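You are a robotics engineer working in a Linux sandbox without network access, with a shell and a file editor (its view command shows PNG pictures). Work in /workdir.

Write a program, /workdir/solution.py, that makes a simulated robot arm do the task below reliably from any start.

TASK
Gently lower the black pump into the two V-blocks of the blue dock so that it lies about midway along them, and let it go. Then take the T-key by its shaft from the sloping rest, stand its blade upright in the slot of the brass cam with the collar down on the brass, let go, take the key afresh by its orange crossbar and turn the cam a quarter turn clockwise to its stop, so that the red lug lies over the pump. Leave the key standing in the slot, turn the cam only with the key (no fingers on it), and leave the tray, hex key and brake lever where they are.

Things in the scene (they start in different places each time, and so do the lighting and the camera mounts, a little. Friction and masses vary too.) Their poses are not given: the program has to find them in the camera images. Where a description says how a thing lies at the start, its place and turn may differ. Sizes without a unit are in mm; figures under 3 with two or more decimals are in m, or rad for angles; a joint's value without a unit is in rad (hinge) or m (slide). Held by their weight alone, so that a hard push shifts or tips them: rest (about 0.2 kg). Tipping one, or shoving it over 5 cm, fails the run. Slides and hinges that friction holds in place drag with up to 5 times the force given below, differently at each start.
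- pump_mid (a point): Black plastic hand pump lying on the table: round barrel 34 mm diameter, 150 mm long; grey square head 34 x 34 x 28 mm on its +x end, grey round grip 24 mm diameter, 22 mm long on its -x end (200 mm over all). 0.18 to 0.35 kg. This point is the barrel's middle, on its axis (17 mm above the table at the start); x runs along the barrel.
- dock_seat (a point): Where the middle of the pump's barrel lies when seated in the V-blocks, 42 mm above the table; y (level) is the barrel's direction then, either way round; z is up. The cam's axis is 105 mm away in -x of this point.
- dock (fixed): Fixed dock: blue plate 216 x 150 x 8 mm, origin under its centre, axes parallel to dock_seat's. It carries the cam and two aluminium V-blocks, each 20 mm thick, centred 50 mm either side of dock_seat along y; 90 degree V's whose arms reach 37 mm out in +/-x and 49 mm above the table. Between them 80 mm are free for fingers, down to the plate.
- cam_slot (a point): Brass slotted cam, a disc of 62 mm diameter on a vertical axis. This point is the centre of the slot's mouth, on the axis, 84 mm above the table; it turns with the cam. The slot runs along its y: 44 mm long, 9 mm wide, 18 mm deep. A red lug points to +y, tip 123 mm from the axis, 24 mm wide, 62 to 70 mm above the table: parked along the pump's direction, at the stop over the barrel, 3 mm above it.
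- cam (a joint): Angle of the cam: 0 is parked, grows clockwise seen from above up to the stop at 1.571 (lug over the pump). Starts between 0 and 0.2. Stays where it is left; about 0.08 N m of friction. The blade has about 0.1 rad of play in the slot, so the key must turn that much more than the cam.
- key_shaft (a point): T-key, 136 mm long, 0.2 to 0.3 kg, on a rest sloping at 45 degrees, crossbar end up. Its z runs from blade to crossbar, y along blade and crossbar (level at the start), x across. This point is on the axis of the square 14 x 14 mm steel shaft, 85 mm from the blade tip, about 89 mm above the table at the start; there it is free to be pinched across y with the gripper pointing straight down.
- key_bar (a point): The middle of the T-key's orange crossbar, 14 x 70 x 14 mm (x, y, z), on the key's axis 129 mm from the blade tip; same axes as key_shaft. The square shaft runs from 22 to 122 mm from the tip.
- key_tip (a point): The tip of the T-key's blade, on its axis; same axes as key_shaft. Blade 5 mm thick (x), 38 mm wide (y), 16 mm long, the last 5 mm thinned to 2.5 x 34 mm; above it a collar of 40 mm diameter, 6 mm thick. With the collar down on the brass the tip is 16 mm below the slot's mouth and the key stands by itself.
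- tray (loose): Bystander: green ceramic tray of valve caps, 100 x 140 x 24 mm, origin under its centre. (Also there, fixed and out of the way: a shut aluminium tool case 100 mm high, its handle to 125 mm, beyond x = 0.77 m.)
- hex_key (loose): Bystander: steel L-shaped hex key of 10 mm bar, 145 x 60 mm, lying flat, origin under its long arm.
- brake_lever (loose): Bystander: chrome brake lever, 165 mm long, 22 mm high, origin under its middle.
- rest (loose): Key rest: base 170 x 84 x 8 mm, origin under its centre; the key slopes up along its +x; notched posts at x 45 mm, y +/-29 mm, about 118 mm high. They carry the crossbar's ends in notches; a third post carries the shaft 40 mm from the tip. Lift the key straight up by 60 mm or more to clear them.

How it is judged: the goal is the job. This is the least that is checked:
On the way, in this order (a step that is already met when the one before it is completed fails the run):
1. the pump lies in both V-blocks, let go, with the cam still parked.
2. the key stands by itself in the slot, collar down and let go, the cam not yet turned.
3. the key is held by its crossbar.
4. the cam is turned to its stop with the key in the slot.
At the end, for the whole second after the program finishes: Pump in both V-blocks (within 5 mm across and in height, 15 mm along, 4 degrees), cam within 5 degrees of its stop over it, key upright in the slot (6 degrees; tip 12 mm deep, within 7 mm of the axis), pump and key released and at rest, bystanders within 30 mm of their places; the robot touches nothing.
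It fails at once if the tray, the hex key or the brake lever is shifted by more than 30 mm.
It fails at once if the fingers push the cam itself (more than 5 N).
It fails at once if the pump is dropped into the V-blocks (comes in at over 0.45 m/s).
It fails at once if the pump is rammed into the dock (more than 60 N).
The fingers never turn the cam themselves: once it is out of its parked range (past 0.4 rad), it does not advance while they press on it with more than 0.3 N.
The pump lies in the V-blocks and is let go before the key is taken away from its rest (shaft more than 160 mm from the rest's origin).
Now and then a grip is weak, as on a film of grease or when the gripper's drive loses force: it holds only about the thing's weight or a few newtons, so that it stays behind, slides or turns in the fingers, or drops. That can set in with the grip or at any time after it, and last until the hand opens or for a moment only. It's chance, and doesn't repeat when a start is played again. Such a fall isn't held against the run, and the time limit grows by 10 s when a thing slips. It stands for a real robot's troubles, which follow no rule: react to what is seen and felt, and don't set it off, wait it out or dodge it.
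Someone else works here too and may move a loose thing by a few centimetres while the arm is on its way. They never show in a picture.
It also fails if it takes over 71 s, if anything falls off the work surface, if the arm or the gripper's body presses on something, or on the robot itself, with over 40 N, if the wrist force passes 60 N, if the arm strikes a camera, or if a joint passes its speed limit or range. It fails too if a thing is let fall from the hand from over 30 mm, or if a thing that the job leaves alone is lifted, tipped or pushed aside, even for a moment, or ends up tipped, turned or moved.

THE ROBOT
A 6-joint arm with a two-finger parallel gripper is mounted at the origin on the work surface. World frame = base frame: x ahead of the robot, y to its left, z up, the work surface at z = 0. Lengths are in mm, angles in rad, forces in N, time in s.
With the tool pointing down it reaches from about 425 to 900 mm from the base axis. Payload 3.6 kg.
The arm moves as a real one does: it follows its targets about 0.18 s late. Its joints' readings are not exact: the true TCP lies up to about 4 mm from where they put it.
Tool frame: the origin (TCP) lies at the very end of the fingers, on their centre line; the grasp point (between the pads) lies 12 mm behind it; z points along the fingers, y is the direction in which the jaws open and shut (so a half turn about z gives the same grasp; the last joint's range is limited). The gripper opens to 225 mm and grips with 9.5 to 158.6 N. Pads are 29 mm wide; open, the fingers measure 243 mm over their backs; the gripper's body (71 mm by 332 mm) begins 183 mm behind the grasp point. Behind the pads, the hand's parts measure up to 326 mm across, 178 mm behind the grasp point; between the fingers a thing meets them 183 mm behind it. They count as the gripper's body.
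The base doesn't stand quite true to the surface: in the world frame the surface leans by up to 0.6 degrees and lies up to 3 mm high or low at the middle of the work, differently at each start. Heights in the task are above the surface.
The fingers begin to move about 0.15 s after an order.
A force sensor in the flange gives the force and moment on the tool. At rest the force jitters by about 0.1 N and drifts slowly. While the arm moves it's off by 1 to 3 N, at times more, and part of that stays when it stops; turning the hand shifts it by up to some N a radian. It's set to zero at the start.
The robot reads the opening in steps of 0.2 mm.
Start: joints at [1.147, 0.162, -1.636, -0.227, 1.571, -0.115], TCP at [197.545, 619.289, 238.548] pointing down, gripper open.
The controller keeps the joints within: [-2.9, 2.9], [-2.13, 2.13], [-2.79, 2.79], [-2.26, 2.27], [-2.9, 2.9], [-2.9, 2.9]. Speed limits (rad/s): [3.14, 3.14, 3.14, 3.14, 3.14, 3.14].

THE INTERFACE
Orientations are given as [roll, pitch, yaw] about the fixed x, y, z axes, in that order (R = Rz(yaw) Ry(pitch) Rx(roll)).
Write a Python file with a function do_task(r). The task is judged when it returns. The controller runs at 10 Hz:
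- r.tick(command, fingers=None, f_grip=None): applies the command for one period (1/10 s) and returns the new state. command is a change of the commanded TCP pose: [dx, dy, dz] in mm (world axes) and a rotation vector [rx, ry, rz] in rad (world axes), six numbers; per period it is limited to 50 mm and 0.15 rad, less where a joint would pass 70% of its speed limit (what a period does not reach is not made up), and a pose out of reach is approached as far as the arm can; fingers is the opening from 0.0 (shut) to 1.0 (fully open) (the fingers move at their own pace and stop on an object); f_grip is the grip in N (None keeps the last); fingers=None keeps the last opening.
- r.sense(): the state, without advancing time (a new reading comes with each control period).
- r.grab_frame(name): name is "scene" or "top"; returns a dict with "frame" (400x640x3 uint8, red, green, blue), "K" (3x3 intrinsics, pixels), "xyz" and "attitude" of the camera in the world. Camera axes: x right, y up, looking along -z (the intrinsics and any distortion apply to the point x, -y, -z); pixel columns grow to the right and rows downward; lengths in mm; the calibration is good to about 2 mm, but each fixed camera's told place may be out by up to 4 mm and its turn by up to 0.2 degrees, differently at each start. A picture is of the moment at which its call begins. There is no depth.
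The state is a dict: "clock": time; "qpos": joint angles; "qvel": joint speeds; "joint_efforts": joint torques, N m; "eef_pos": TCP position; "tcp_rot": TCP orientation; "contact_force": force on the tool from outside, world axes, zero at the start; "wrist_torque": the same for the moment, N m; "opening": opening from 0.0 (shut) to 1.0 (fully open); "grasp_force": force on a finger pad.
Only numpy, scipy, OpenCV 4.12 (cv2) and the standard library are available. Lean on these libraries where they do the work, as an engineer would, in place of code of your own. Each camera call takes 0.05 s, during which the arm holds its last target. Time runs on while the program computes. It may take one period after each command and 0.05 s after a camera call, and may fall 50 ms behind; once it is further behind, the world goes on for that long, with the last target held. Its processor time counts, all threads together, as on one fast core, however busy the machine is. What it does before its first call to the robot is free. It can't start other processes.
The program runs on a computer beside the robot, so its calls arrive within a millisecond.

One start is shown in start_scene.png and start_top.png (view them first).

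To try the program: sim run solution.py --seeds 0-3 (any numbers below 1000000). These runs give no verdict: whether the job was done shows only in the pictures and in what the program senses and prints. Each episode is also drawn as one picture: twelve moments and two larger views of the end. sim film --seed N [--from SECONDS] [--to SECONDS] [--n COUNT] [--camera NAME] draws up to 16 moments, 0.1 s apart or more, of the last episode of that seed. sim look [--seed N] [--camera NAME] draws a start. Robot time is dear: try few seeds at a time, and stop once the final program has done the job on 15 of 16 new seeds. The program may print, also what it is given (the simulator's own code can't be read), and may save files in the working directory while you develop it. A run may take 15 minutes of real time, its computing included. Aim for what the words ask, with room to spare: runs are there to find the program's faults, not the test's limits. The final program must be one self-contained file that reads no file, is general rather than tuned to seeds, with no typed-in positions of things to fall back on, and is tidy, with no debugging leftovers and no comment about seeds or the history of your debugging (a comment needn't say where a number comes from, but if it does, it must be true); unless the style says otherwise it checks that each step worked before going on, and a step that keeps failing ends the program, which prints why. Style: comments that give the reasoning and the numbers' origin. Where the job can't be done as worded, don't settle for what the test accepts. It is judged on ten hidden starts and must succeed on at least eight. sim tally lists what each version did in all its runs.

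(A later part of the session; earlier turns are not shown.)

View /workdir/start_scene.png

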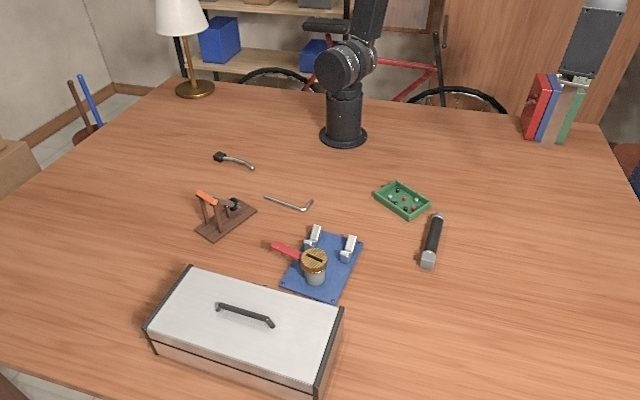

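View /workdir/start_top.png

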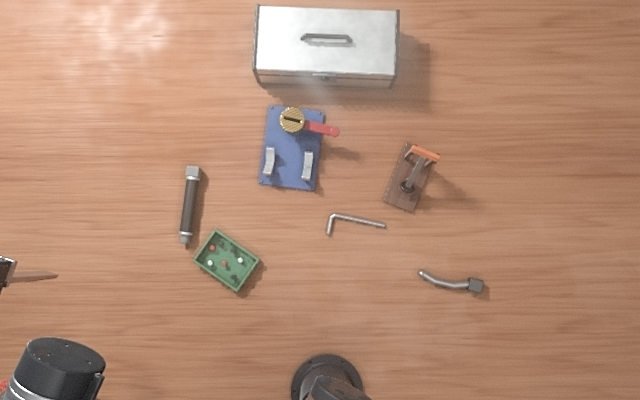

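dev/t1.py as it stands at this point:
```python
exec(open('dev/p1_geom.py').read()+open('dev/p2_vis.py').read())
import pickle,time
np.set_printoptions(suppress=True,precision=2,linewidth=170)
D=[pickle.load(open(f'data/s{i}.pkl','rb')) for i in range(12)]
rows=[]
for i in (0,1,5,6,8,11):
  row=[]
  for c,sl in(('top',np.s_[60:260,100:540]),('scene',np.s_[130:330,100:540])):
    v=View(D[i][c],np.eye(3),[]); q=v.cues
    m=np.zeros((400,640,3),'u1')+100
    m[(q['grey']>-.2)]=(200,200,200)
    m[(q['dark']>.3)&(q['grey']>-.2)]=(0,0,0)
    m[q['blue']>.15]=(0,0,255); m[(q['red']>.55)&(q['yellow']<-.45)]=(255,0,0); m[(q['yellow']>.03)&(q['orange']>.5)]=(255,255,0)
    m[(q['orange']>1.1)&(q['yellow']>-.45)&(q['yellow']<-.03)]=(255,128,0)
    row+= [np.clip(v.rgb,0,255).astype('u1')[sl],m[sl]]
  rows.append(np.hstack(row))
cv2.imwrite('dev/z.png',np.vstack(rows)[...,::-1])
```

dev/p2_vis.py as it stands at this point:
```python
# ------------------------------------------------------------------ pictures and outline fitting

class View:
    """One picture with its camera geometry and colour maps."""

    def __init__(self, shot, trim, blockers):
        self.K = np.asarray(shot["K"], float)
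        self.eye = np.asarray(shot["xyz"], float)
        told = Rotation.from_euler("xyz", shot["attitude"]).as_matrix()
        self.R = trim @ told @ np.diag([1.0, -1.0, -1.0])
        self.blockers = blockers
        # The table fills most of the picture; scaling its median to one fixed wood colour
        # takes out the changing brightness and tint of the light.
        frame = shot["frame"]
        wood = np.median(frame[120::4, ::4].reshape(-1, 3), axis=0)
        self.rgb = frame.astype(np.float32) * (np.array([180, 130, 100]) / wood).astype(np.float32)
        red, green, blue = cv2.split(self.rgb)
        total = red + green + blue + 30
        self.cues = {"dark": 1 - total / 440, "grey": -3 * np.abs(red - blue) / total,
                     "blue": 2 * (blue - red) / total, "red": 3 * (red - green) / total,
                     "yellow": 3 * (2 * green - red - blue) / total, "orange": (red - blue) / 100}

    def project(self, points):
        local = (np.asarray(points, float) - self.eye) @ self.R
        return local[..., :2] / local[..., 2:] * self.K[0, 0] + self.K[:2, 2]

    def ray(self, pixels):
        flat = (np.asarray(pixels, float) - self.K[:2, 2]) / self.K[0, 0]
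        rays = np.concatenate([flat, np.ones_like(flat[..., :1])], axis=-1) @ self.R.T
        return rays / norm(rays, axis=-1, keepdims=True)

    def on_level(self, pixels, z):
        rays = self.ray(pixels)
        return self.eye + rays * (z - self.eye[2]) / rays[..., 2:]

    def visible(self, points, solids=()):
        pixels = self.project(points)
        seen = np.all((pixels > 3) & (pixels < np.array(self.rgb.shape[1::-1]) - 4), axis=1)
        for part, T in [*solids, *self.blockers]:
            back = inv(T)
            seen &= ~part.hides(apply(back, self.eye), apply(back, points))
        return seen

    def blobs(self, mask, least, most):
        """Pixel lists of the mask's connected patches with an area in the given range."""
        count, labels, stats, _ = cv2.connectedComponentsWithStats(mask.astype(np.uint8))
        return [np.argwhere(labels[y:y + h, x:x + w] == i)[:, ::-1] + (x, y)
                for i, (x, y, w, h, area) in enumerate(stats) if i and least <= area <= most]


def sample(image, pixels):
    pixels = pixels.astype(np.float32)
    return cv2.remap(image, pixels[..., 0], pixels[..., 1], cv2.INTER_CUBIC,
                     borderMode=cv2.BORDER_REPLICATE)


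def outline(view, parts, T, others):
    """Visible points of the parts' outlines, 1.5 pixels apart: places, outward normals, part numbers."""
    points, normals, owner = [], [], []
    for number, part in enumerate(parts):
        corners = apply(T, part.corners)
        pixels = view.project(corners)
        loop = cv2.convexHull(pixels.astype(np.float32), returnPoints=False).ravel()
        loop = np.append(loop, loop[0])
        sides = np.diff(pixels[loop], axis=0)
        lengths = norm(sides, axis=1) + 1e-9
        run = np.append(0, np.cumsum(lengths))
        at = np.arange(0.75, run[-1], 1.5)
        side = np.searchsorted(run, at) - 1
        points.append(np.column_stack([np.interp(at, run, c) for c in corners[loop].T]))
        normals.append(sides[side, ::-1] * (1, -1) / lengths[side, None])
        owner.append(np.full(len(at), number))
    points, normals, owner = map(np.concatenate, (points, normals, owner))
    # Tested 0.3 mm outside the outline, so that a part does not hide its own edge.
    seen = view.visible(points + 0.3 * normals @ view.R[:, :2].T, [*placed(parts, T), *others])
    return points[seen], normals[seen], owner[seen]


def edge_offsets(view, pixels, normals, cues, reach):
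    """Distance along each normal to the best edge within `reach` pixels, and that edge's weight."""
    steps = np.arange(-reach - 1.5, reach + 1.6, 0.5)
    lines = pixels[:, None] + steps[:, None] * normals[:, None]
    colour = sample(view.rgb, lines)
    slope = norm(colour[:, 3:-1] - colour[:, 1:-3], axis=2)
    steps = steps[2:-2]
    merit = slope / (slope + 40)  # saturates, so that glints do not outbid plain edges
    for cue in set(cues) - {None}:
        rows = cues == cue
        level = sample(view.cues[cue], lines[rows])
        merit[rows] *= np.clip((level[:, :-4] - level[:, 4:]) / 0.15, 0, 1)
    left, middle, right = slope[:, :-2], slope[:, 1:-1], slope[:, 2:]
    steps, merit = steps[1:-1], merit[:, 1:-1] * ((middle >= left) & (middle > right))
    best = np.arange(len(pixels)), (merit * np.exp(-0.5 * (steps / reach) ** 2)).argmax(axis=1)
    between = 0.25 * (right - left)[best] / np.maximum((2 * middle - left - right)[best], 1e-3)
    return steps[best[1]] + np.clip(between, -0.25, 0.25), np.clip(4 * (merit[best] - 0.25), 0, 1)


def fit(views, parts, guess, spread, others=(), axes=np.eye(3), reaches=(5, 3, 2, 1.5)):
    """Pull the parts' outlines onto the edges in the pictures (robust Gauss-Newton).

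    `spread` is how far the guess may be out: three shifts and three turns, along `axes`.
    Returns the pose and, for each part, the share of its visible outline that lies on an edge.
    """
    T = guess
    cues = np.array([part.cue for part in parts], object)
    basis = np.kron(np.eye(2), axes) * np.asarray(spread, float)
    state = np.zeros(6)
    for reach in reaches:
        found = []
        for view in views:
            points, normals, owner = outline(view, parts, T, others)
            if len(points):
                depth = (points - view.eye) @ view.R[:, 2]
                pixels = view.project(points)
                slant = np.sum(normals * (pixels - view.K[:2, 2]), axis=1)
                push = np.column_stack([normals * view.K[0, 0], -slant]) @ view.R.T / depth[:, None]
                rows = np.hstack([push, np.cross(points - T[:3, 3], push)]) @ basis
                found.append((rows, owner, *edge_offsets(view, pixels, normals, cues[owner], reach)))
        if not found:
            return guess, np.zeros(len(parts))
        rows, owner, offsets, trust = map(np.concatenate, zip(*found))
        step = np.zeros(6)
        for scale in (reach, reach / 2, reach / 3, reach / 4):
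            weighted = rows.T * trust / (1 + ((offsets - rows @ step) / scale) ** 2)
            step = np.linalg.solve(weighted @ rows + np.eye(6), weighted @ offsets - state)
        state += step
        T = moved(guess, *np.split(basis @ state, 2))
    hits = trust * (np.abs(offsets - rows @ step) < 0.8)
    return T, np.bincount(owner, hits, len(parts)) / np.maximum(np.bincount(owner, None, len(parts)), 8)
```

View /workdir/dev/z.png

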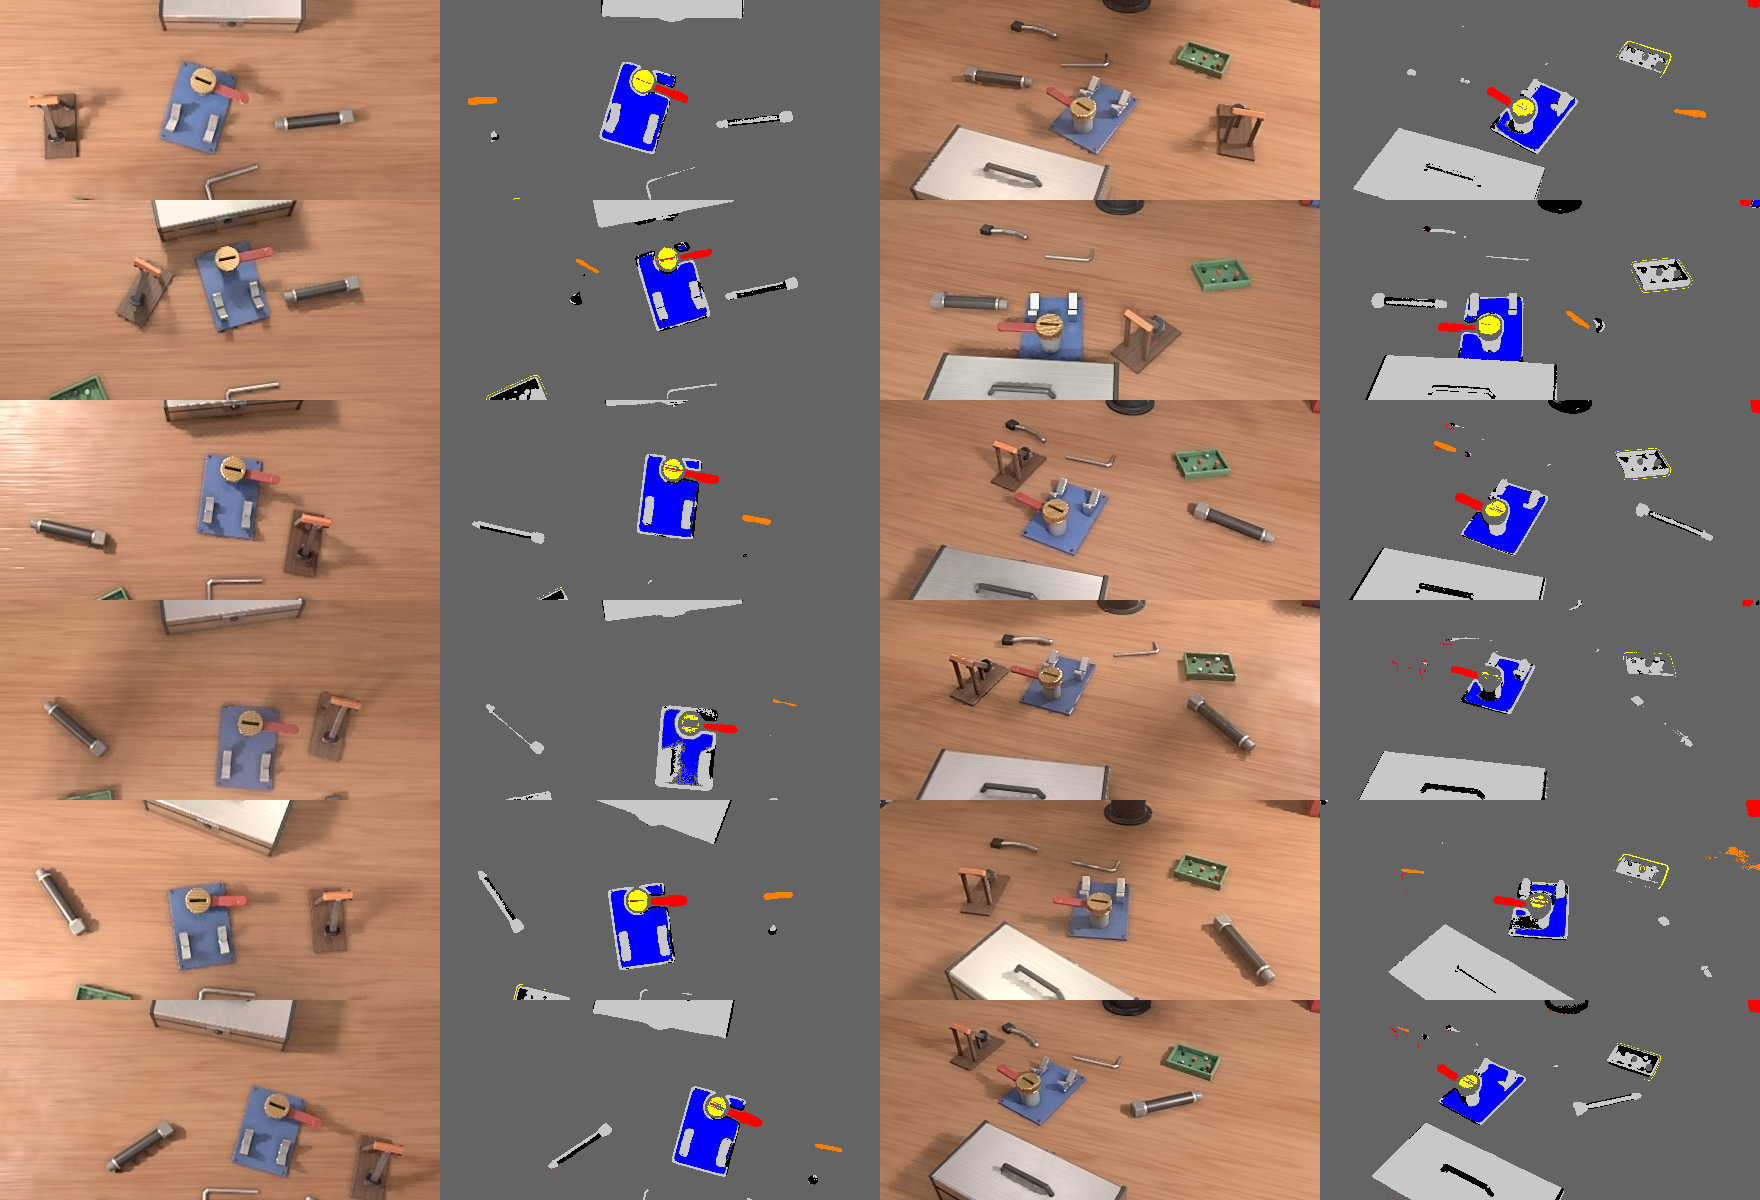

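```bash
cd /workdir; python3 - <<'E'
s=open('dev/p2_vis.py').read()
a=s.index("        # The table fills most"); b=s.index("        red, green, blue = cv2.split")
s=s[:a]+'''        # The table fills most of the picture, so its median takes out the light's brightness.
        # Its tint varies too, which is why the maps are used as local contrasts.
        frame = shot["frame"]
        self.rgb = frame * np.float32(135 / np.median(frame[120::4, ::4].mean(axis=2)))
'''+s[b:]
s=s.replace('''(red - blue) / 100}
''','''(red - blue) / 100}
        self.cues["black"] = self.cues["dark"] + self.cues["grey"]
''')
a=s.index("    def blobs("); b=s.index("def sample(")
s=s[:a]+'''    def standing_out(self, cue, width):
        """Pixels, and their contrast, of patches under `width` pixels wide that are high in a cue."""
        smooth = cv2.blur(self.cues[cue], (3, 3))
        contrast = cv2.morphologyEx(smooth, cv2.MORPH_TOPHAT, np.ones((width, width), np.uint8))
        stride = max(1, width // 8)
        rows, columns = np.array(np.nonzero(contrast[::stride, ::stride] > 0.1)) * stride
        return np.column_stack([columns, rows]), contrast[rows, columns]


'''+s[b:]
s+='''def in_work_area(points):
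    """The part of the table that the arm can work on, short of the tool case at x = 770."""
    x, y = points[..., 0], points[..., 1]
    return (x > 150) & (x < 790) & (np.hypot(x, y) > 280) & (np.hypot(x, y) < 900)


def search(views, cue, width, levels, turns, probes, keep=3):
    """Coarse search for a thing whose origin stands out in `cue`; returns the best distinct poses.

    A probe (point, axis, flank, cue) asks for a stripe: higher in its cue at the point than at
    `flank` mm to either side of the axis. Every likely pixel, put at each of the heights
    `levels`, is tried with each of the orientations `turns`.
    """
    places = []
    for view in views:
        pixels, contrast = view.standing_out(cue, width)
        for level in levels:
            points = view.on_level(pixels, level)
            useful = np.flatnonzero(in_work_area(points))
            useful = useful[np.argsort(-contrast[useful])[:2000]]
            places.append(points[useful][view.visible(points[useful])][:400])
    places = np.concatenate(places)
    if not len(places):
        return []
    rotations = np.array([T[:3, :3] for T in turns])
    score = np.zeros((len(places), len(turns)))
    for view, (point, axis, flank, probe_cue) in itertools.product(views, probes):
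        points = places[:, None] + rotations @ point
        centre = view.project(points)
        along = view.project(points + rotations @ axis) - centre
        size = flank * view.K[0, 0] / ((places - view.eye) @ view.R[:, 2])
        aside = along[..., ::-1] * (1, -1) * (size[:, None] / norm(along, axis=2))[..., None]
        middle, left, right = (sample(view.cues[probe_cue], centre + k * aside, cv2.INTER_LINEAR)
                               for k in (0, -1, 1))
        score += np.tanh((middle - np.maximum(left, right)) / 0.4)
    best = []
    for _ in range(keep):
        i, j = np.unravel_index(score.argmax(), score.shape)
        best.append(moved(turns[j], places[i]))
        score[norm(places - places[i], axis=1) < 20] = -np.inf
    return best


'''
s=s.replace("def sample(image, pixels):","def sample(image, pixels, mode=cv2.INTER_CUBIC):").replace("""pixels[..., 1], cv2.INTER_CUBIC,
                     borderMode""","pixels[..., 1], mode, borderMode")
open('dev/p2_vis.py','w').write(s)
E
cat > dev/p3_find.py <<'E'
# ------------------------------------------------------------------ finding the things

X, Y = np.eye(3)[:2]


def on_table(views):
    """Spread for a thing standing on the table; it takes both cameras to tell a height."""
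    return 10, 10, 3 if len(views) > 1 else 1e-3, 1e-4, 1e-4, 0.2


def find_dock(views):
    """The dock's frame and the cam's angle."""
    top = views[0]
    blue = cv2.blur(top.cues["blue"], (3, 3))
    count, labels, stats, centres = cv2.connectedComponentsWithStats(
        (blue > np.sort(blue, axis=None)[-1000] / 2).astype(np.uint8))  # the plate has about 4000 px
    areas = stats[1:, cv2.CC_STAT_AREA] * in_work_area(top.on_level(centres[1:], 8))
    if count < 2 or areas.max() < 1000:
        raise Failed("the blue dock is not in the top picture")
    plate = top.on_level(np.argwhere(labels == 1 + areas.argmax())[:, ::-1], 8)
    centre, sides, degrees = cv2.minAreaRect(plate[:, :2].astype(np.float32))
    yaw = np.radians(degrees) + (np.pi / 2 if sides[0] < sides[1] else 0)
    tries = []
    for end in (yaw, yaw + np.pi):  # the plate is symmetric: the cam tells which end is which
        dock = pose((*centre, 0), end) @ pose(-PLATE.corners.mean(axis=0) * X)
        dock, _ = fit(views, [PLATE], dock, on_table(views), placed([COLUMN, *CAM, *V_BLOCKS], dock))
        cam, support = fit(views, CAM, dock @ pose(yaw=-0.1), on_table(views))
        tries.append((support.mean(), dock, cam))
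    support, dock, cam = max(tries, key=lambda t: t[0])
    if support < 0.4:
        raise Failed("the cam was not found on the dock")
    dock[:3, 3] = cam[:3, 3]
    return dock, -difference(dock, cam)[1][2]


def find_pump(views, levels, others=()):
    """The pump lying level with its axis near one of the heights `levels`, or None."""
    probes = [(x * X, X, 25, "black") for x in (-62, -35, 0, 35, 62)]
    probes += [(x * X, X, 25, "grey") for x in (-86, 86)]
    turns = [pose(yaw=a) for a in np.arange(0, np.pi, 0.13)]
    tries = [fit(views, PUMP, guess @ pose(yaw=end), on_table(views), others)
             for guess in search(views, "black", 27, levels, turns, probes, keep=2) for end in (0, np.pi)]
    pump, support = max(tries, key=lambda t: t[1] @ (2, 1, 1))
    print('  pump support',support.round(2))  #DBG
    return pump if support @ (2, 1, 1) > 1.6 else None


# Seen from the middle of the crossbar: orange along the bar, and the black collar.
KEY_PROBES = [(y * Y, Y, 15, "orange") for y in (-29, -10, 10, 29)]
KEY_PROBES += [((COLLAR + 3 - BAR) * UP + y * Y, Y, 30, "black") for y in (-13, 13)]


def find_key_on_rest(views, table, others=()):
    """The key lying on its rest, or None; `table` is the height of the surface there."""
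    turns = [pose(yaw=a, pitch=np.pi / 4) for a in np.arange(0, 2 * np.pi, 0.13)]
    level = table + apply(KEY_ON_REST, BAR * UP)[2]
    tries = [fit(views, LOADED_REST, bar @ pose(-BAR * UP) @ inv(KEY_ON_REST), on_table(views), others)
             for bar in search(views, "orange", 15, [level], turns, KEY_PROBES, keep=2)]
    rest, support = max(tries, key=lambda t: t[1].sum())
    print('  rest support',support.round(2))  #DBG
    return rest @ KEY_ON_REST if min(support[0], support[len(REST)]) > 0.35 else None


E
cat > dev/util.py <<'E'
import pickle,time
np.set_printoptions(suppress=True,precision=2,linewidth=190)
def draw(v,items,c,w=50,k=4):
    u=np.round(v.project(np.array(c))).astype(int); x0,y0=u-w
    im=cv2.getRectSubPix(np.clip(v.rgb,0,255).astype('u1'),(2*w+1,2*w+1),(float(u[0]),float(u[1])))
    im=cv2.resize(im,None,fx=k,fy=k,interpolation=cv2.INTER_CUBIC)
    for parts,T in items:
        if T is None: continue
        p,n,o=outline(v,parts,T,())
        for q in (v.project(p)-[x0,y0]+.5)*k-.5: cv2.circle(im,tuple(np.round(q).astype(int)),1 if k>5 else 0,(0,255,0),-1)
    return im
def desc(T): return None if T is None else np.r_[T[:3,3],np.degrees(Rotation.from_matrix(T[:3,:3]).as_euler('xyz'))].round(1)
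E
cat > dev/t1.py <<'E'
exec(''.join(open(f'dev/{n}.py').read() for n in('p1_geom','p2_vis','p3_find','util')))
D=[pickle.load(open(f'data/s{i}.pkl','rb')) for i in range(12)]
rows=[]
for i in range(12):
    V=[View(D[i][c],np.eye(3),[]) for c in('top','scene')]
    t0=time.time();dock,a=find_dock(V);t1=time.time();p=find_pump(V,[17]);t2=time.time();k=find_key_on_rest(V,0);t3=time.time()
    pl,_=fit(V,[PLATE],dock,on_table(V),placed([COLUMN,*CAM,*V_BLOCKS],dock))
    print(i,desc(dock),round(a,3),desc(inv(dock)@pl)[:3],desc(p),desc(k),np.diff([t0,t1,t2,t3]))
    if p is not None and k is not None: print('   scene only',desc(find_pump(V[1:],[p[2,3]])),desc(find_key_on_rest(V[1:],k[2,3]-89)))
    if i in(8,):
      for v in V: rows.append(np.hstack([draw(v,[([PLATE,COLUMN],dock),(CAM,dock@pose(yaw=-a))],apply(dock,[40,20,40]),k=6),draw(v,[(PUMP,p)],p[:3,3],k=6),draw(v,[(LOADED_REST,k@inv(KEY_ON_REST))],k[:3,3]-[0,0,30],w=33,k=9)[[0,0,0]+list(range(603))]]))
cv2.imwrite('dev/z.png',np.vstack(rows)[...,::-1])
E
OMP_NUM_THREADS=1 python3 dev/t1.py
```

View /workdir/dev/z.png

```text
  pump support [0.36 0.2  0.27]
  rest support [0.09 0.05 0.14 0.2  0.14 0.22 0.29]
0 [640.7  33.6  12.5  -0.    0.  163.8] 0.116 [-2.1  0.3  5.1] None None [0.09 0.19 0.25]
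  pump support [0.27 0.29 0.43]
  rest support [0.55 0.47 0.07 0.81 0.22 0.24 0.46]
1 [ 705.5  -20.4   -4.7    0.    -0.  -165.7] 0.08 [-1.9 -0.9 11.8] None [644.9 190.8  79.   -0.   45.  -30.5] [0.08 0.14 0.17]
  pump support [0.36 0.11 0.18]
  rest support [0.59 0.37 0.05 0.64 0.76 0.76 0.2 ]
2 [634.4  16.8   3.7  -0.    0.  166.2] 0.14 [-4.6  2.2  0.6] None [563.2 227.   92.5   0.   45.  -39.1] [0.1  0.15 0.2 ]
  pump support [0.16 0.53 0.2 ]
  rest support [0.44 0.25 0.12 0.61 0.66 0.83 0.3 ]
3 [ 567.3   -9.7   -1.6   -0.     0.  -177.2] 0.139 [-4.7  0.4  0.4] None [565.4 262.1  87.9  -0.   45.  -27.2] [0.08 0.13 0.18]
  pump support [0.07 0.2  0.39]
  rest support [0.62 0.35 0.47 0.63 0.74 0.61 0.42]
4 [657.1 -46.2   1.8  -0.    0.  165.1] 0.179 [-4.5  1.9 -0.3] None [534.8 410.3  93.3  -0.   45.   17.8] [0.07 0.15 0.17]
  pump support [0.23 0.25 0.33]
  rest support [0.85 0.49 0.12 0.86 0.5  0.53 0.45]
5 [664.5 -40.6  -1.8  -0.    0.  173. ] 0.105 [-0.2 -1.   1. ] None [ 493.6 -232.8   85.4    0.    45.   -11.2] [0.08 0.16 0.19]
  pump support [0.27 0.3  0.18]
  rest support [0.52 0.33 0.13 0.64 0.77 0.64 0.55]
6 [541.4 -84.   -1.   -0.    0.  176.1] 0.038 [-4.2  0.2 -0.5] None [ 559.3 -305.5   87.4    0.    45.   -12. ] [0.09 0.14 0.17]
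  pump support [0.09 0.31 0.47]
  rest support [0.75 0.45 0.4  0.78 0.49 0.67 0.44]
7 [651.5 119.5   4.1  -0.    0.  170.6] 0.162 [-1.6 -0.9  2.7] None [526.5 334.4  94.3  -0.   45.    9.4] [0.07 0.14 0.2 ]
  pump support [0.32 0.22 0.57]
  rest support [0.46 0.68 0.37 0.83 0.67 0.64 0.49]
8 [ 591.    46.1   -3.2   -0.     0.  -169.1] 0.149 [-3.4  0.7 -1.2] None [ 574.2 -299.9   86.3    0.    45.     6.3] [0.1  0.16 0.17]
Traceback (most recent call last):
  File "/workdir/dev/t1.py", line 11, in <module>
    for v in V: rows.append(np.hstack([draw(v,[([PLATE,COLUMN],dock),(CAM,dock@pose(yaw=-a))],apply(dock,[40,20,40]),k=6),draw(v,[(PUMP,p)],p[:3,3],k=6),draw(v,[(LOADED_REST,k@inv(KEY_ON_REST))],k[:3,3]-[0,0,30],w=33,k=9)[[0,0,0]+list(range(603))]]))
                                                                                                                                            ~^^^^^^
TypeError: 'NoneType' object is not subscriptable
```

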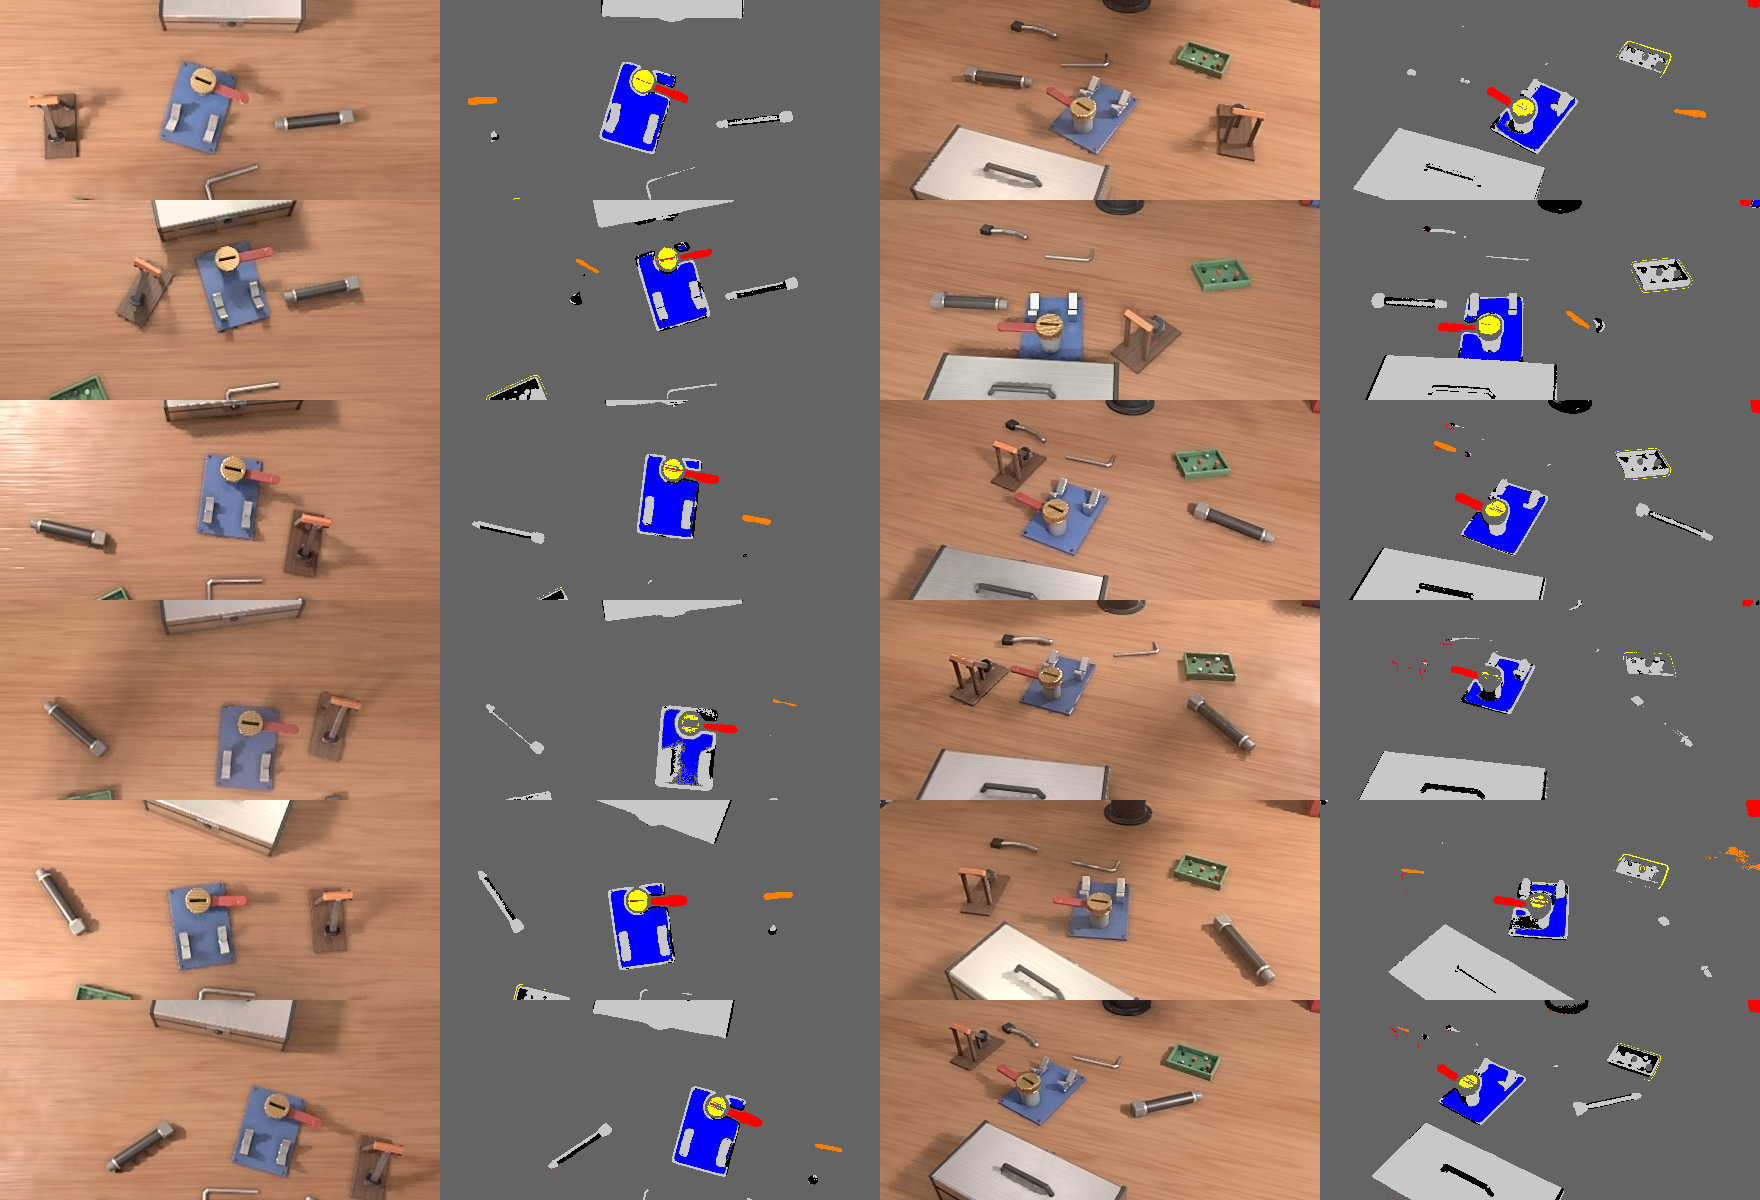

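```bash
cd /workdir; cat > dev/t1.py <<'E'
exec(''.join(open(f'dev/{n}.py').read() for n in('p1_geom','p2_vis','p3_find','util')).replace('> 1.6','>0').replace('> 0.35 else','>-1 else'))
D=[pickle.load(open(f'data/s{i}.pkl','rb')) for i in range(12)]
rows=[]
for i in range(12):
    V=[View(D[i][c],np.eye(3),[]) for c in('top','scene')]
    dock0,a=find_dock(V[:1])
    for v in V:
      dock,s1=fit([v],[PLATE],dock0,on_table([v]),placed([COLUMN,*CAM,*V_BLOCKS],dock0))
      cam,s2=fit([v],CAM,dock@pose(yaw=-a),on_table([v]))
      p=find_pump([v],[17]);k=find_key_on_rest([v],0)
      print(i,desc(dock)[[0,1,5]],desc(inv(dock)@cam)[[0,1,5]],s1,s2,desc(p)[[0,1,5]],desc(k)[[0,1,5]])
      if i==8: rows.append(np.hstack([draw(v,[([PLATE,COLUMN],dock),(CAM,cam)],apply(dock,[40,20,40]),k=6),draw(v,[(PUMP,p)],p[:3,3],k=6),draw(v,[(LOADED_REST,k@inv(KEY_ON_REST))],k[:3,3]-[0,0,30],w=33,k=9)[[0,0,0]+list(range(603))]]))
cv2.imwrite('dev/z.png',np.vstack(rows)[...,::-1])
E
OMP_NUM_THREADS=1 python3 dev/t1.py
```

View /workdir/dev/z.png

```text
  pump support [0.38 0.24 0.46]
  rest support [0.08 0.   0.28 0.33 0.11 0.17 0.49]
0 [649.9  32.4 163.1] [ 6.3  0.9 -5.8] [0.5] [0.93 0.76 0.57] [ 543.4 -256.7   95.8] [582.6  -4.8 -26.4]
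  pump support [0.4  0.1  0.03]
  rest support [0.   0.03 0.03 0.22 0.19 0.27 0.38]
0 [630.2  29.5 163.6] [ 1.3 -0.6 -6.1] [0.63] [0.96 0.57 0.69] [ 546.1 -248.8  -83.9] [755.   65.2 -14.3]
  pump support [0.2  0.29 0.45]
  rest support [0.45 0.53 0.36 0.7  0.62 0.56 0.59]
1 [ 709.   -18.1 -164.9] [ 6.  -2.5 -5. ] [0.55] [0.5  0.63 0.54] [ 626.9 -271.2  102.9] [645.2 196.  -31.2]
  pump support [0.23 0.19 0.62]
  rest support [0.23 0.03 0.19 0.92 0.21 0.26 0.2 ]
1 [ 700.8  -26.3 -167.6] [-10.6  -2.5  -2.7] [0.46] [0.87 0.43 0.69] [ 638.9 -273.1  -79.4] [707.1 157.5 147.8]
  pump support [0.33 0.04 0.44]
  rest support [0.66 0.44 0.   0.73 0.77 0.73 0.2 ]
2 [639.1  12.2 166.3] [ 4.4 -0.  -8.5] [0.55] [0.29 0.81 0.48] [ 661.9 -260.   -76.2] [563.9 226.4 -39.8]
  pump support [0.42 0.04 0.39]
  rest support [0.86 0.53 0.43 0.59 0.7  0.94 0.55]
2 [633.9  13.7 165.5] [ 4.5 -2.5 -7. ] [0.62] [1.   0.63 0.67] [ 674.1 -249.9  -73.6] [559.1 229.6 -38.4]
  pump support [0.34 0.39 0.57]
  rest support [0.57 0.36 0.   0.63 0.59 0.74 0.22]
3 [ 573.6  -10.4 -176.2] [ 6.4 -0.1 -8.8] [0.51] [0.54 0.92 0.31] [ 603.9 -256.5 -107.8] [565.6 261.4 -27. ]
  pump support [0.1  0.54 0.14]
  rest support [0.45 0.51 0.33 0.62 0.46 0.8  0.06]
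3 [ 566.7   -8.8 -176.7] [-1.9 -1.3 -8.2] [0.57] [1.   0.37 0.75] [ 610.3 -263.8   72.5] [566.9 266.  -27.7]
  pump support [0.09 0.27 0.63]
  rest support [0.89 0.43 0.8  0.54 0.7  0.66 0.34]
4 [660.6 -47.1 166.4] [  3.2   0.1 -11.2] [0.43] [1.   0.47 0.48] [ 612.3 -240.2   75.6] [535.2 409.9  17.2]
  pump support [0.09 0.22 0.25]
  rest support [0.87 0.25 0.51 0.75 0.91 0.85 0.19]
4 [659.5 -49.8 164.9] [  4.7  -2.2 -10.1] [0.62] [0.92 0.33 0.8 ] [ 608.9 -239.5   72.3] [529.7 412.7  17.5]
  pump support [0.1  0.13 0.65]
  rest support [0.82 0.12 0.   0.78 0.46 0.47 0.32]
5 [665.  -39.5 172.3] [ 0.7  0.3 -6.1] [0.5] [0.5  0.64 0.43] [522.3 393.3  72.8] [ 492.7 -231.2  -11.4]
  pump support [0.41 0.42 0.53]
  rest support [0.96 0.66 0.21 0.98 0.62 0.89 0.5 ]
5 [664.8 -43.4 172.7] [-0.8 -2.5 -5.2] [0.55] [1.   0.52 0.54] [ 509.1  393.7 -103. ] [ 497.2 -232.3  -10.4]
  pump support [0.43 0.23 0.4 ]
  rest support [0.28 0.   0.03 0.77 0.84 0.55 0.44]
6 [545.9 -83.3 176.7] [ 4.5  1.2 -2.6] [0.35] [1.   0.69 0.45] [537.1 370.9  50.3] [ 559.2 -305.5  -12.2]
  pump support [0.31 0.   0.39]
  rest support [0.27 0.11 0.12 0.22 0.21 0.21 0.  ]
6 [545.6 -84.2 178. ] [ 2.7 -1.8 -4.6] [0.65] [1.   0.33 0.91] [ 352.7 -254.5  -77.8] [557.4 -26.5  85.4]
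  pump support [0.27 0.39 0.52]
  rest support [0.93 0.45 0.33 0.82 0.74 0.66 0.56]
7 [659.7 118.1 170.3] [ 7.2  1.  -9. ] [0.46] [1.   0.62 0.59] [ 554.8 -199.1 -133.1] [527.5 334.8   8.5]
  pump support [0.12 0.17 0.43]
  rest support [0.05 0.71 0.32 0.44 0.13 0.17 0.  ]
7 [648.2 120.7 170.6] [ 0.3  0.2 -9.2] [0.62] [1.   0.54 0.62] [ 541.6 -189.1   47. ] [ 579.1  353.2 -162.5]
  pump support [0.44 0.17 0.4 ]
  rest support [0.33 0.5  0.09 0.91 0.7  0.6  0.42]
8 [ 593.6   45.4 -168.9] [ 3.1 -0.8 -8.7] [0.49] [0.81 0.85 0.43] [596.  403.2  35.8] [ 574.1 -300.1    6.1]
  pump support [0.01 0.1  0.31]
  rest support [0.75 0.53 0.48 0.78 0.62 0.79 0.38]
8 [ 592.2   46.  -169.7] [-2.4 -1.4 -8. ] [0.56] [1.   0.5  0.67] [ 778.8 -223.1  -30. ] [ 576.8 -296.9    5.9]
  pump support [0.43 0.41 0.23]
  rest support [0.49 0.   0.   0.86 0.49 0.56 0.27]
9 [ 701.9   13.  -170.1] [ 7.  -0.7 -8.8] [0.45] [0.81 0.45 0.6 ] [590.5 185.6 -59.2] [ 515.8 -202.5   25. ]
  pump support [0.26 0.2  0.32]
  rest support [0.06 0.1  0.13 0.5  0.29 0.45 0.  ]
9 [ 693.6   16.2 -170.2] [ 2.9  1.6 -9.6] [0.56] [1.   0.47 0.48] [598.1 194.2 -59.4] [702.5 -23.    6.9]
  pump support [0.31 0.45 0.35]
  rest support [0.44 0.58 0.85 0.67 0.53 0.71 0.33]
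10 [647.8 -10.8 167.5] [ 5.9  0.3 -8.4] [0.51] [1.   0.8  0.44] [ 558.6 -336.9 -162.7] [502.3 390.4  41.8]
  pump support [0.07 0.34 0.47]
  rest support [0.44 0.39 0.45 0.48 0.19 0.73 0.24]
10 [642.   -7.7 167.9] [-0.4 -2.4 -8.8] [0.59] [1.   0.46 0.6 ] [ 551. -328.   17.] [504.  390.2  42.1]
  pump support [0.44 0.24 0.29]
  rest support [0.32 0.12 0.   0.8  0.52 0.81 0.41]
11 [ 584.5 -132.5  164.3] [ 6.8  0.2 -6.5] [0.44] [1.   0.65 0.31] [477.  223.5 124.3] [ 434.7 -388.8  -11.1]
  pump support [0.31 0.   0.38]
  rest support [0.14 0.   0.11 0.25 0.   0.39 0.15]
11 [ 580.9 -132.3  163.8] [-0.7 -1.8 -6.2] [0.65] [1.   0.45 0.61] [ 313.  -298.6 -122.2] [550.7  -6.4 167.6]
```

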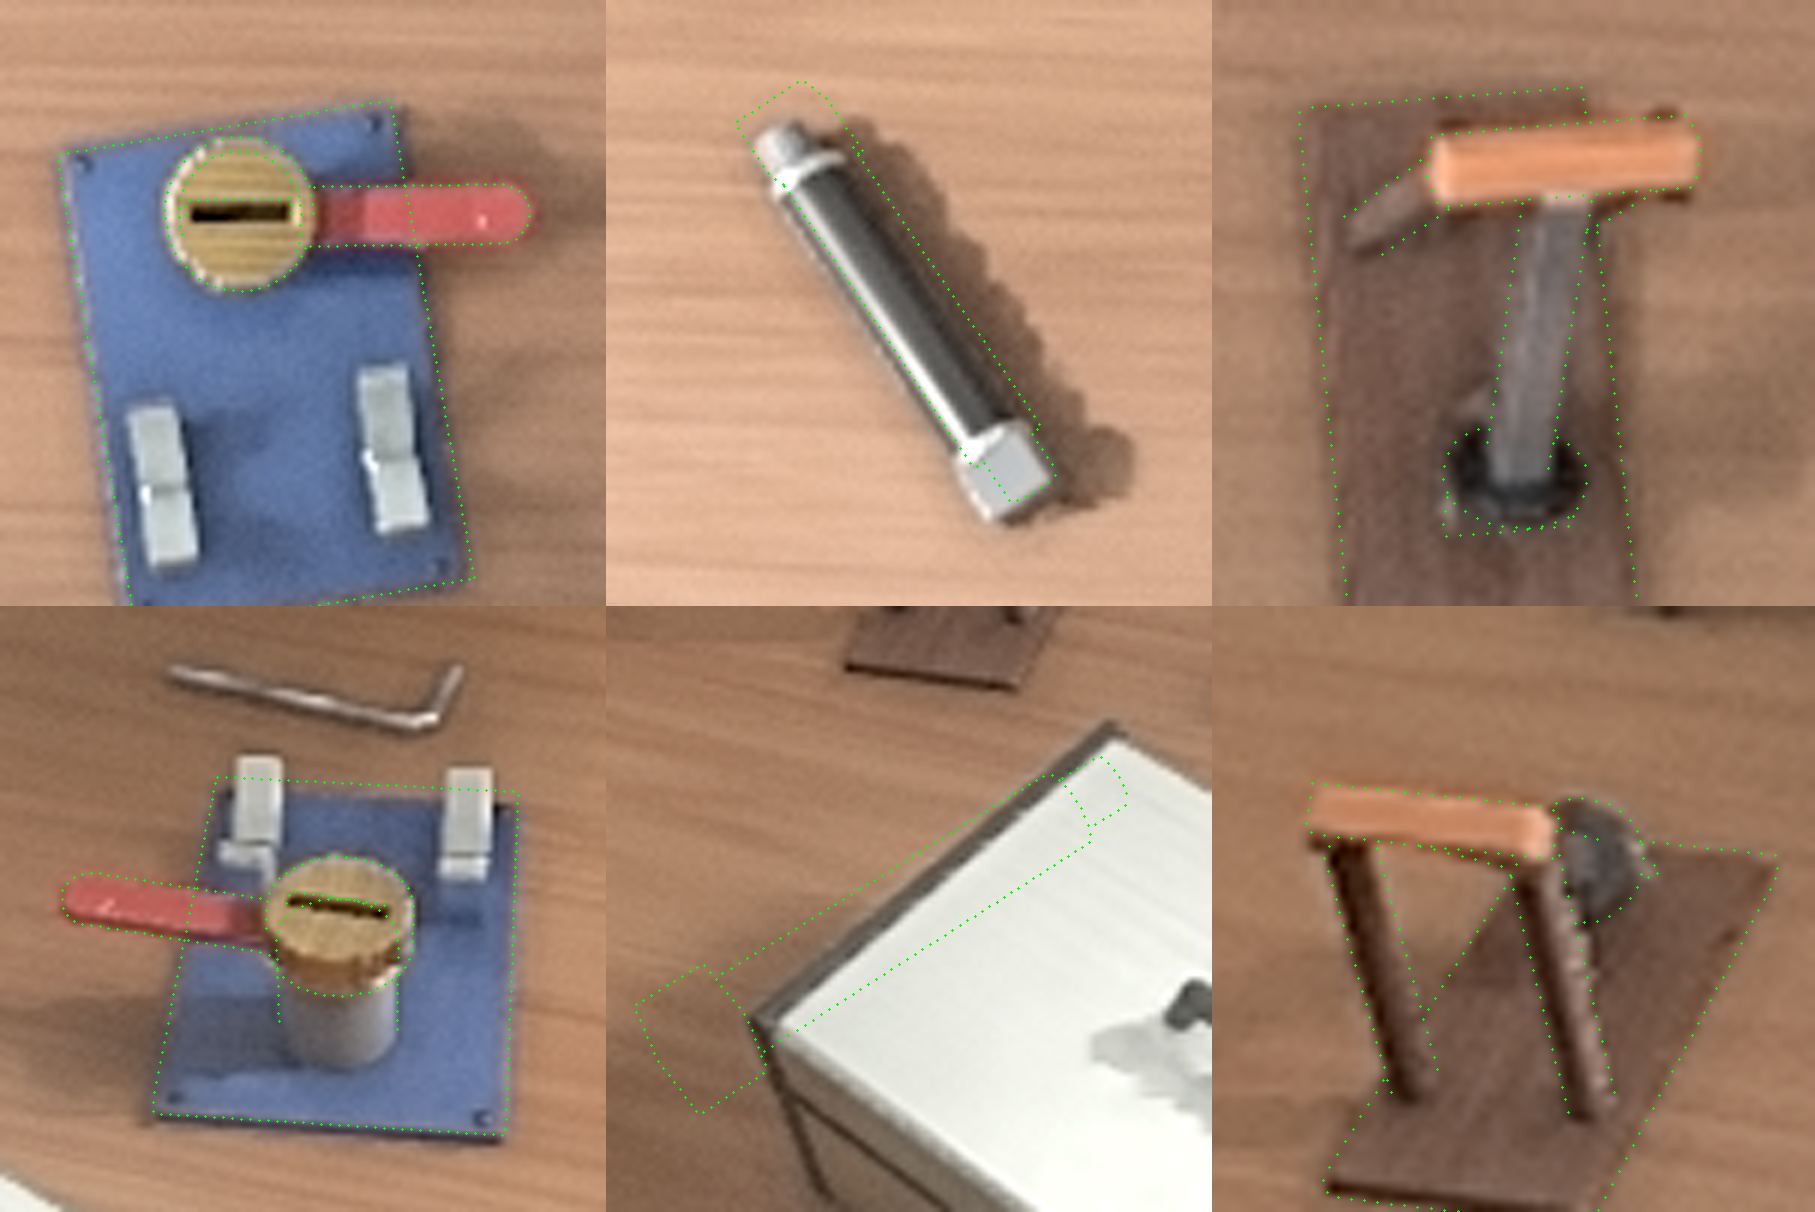

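```bash
cd /workdir; cat > dev/t2.py <<'E'
exec(''.join(open(f'dev/{n}.py').read() for n in('p1_geom','p2_vis','p3_find','util')))
D=[pickle.load(open(f'data/s{i}.pkl','rb')) for i in range(12)]
cols=[]
for i,c,sl in((8,'top',np.s_[120:235,125:465]),(11,'scene',np.s_[145:260,160:420])):
    v=View(D[i][c],np.eye(3),[]); ims=[np.clip(v.rgb[sl],0,255).astype('u1')]
    for q,lo,hi in(('grey',-.8,0),('blue',-.6,.6),('yellow',-.6,.4),('orange',-.2,1.6)):
        ims.append(cv2.cvtColor(np.clip((v.cues[q][sl]-lo)/(hi-lo)*255,0,255).astype('u1'),cv2.COLOR_GRAY2RGB))
    cols.append(np.vstack(ims))
cv2.imwrite('dev/z.png',cv2.resize(np.hstack(cols),None,fx=3,fy=3,interpolation=cv2.INTER_CUBIC)[...,::-1])
E
python3 dev/t2.py
```

View /workdir/dev/z.png

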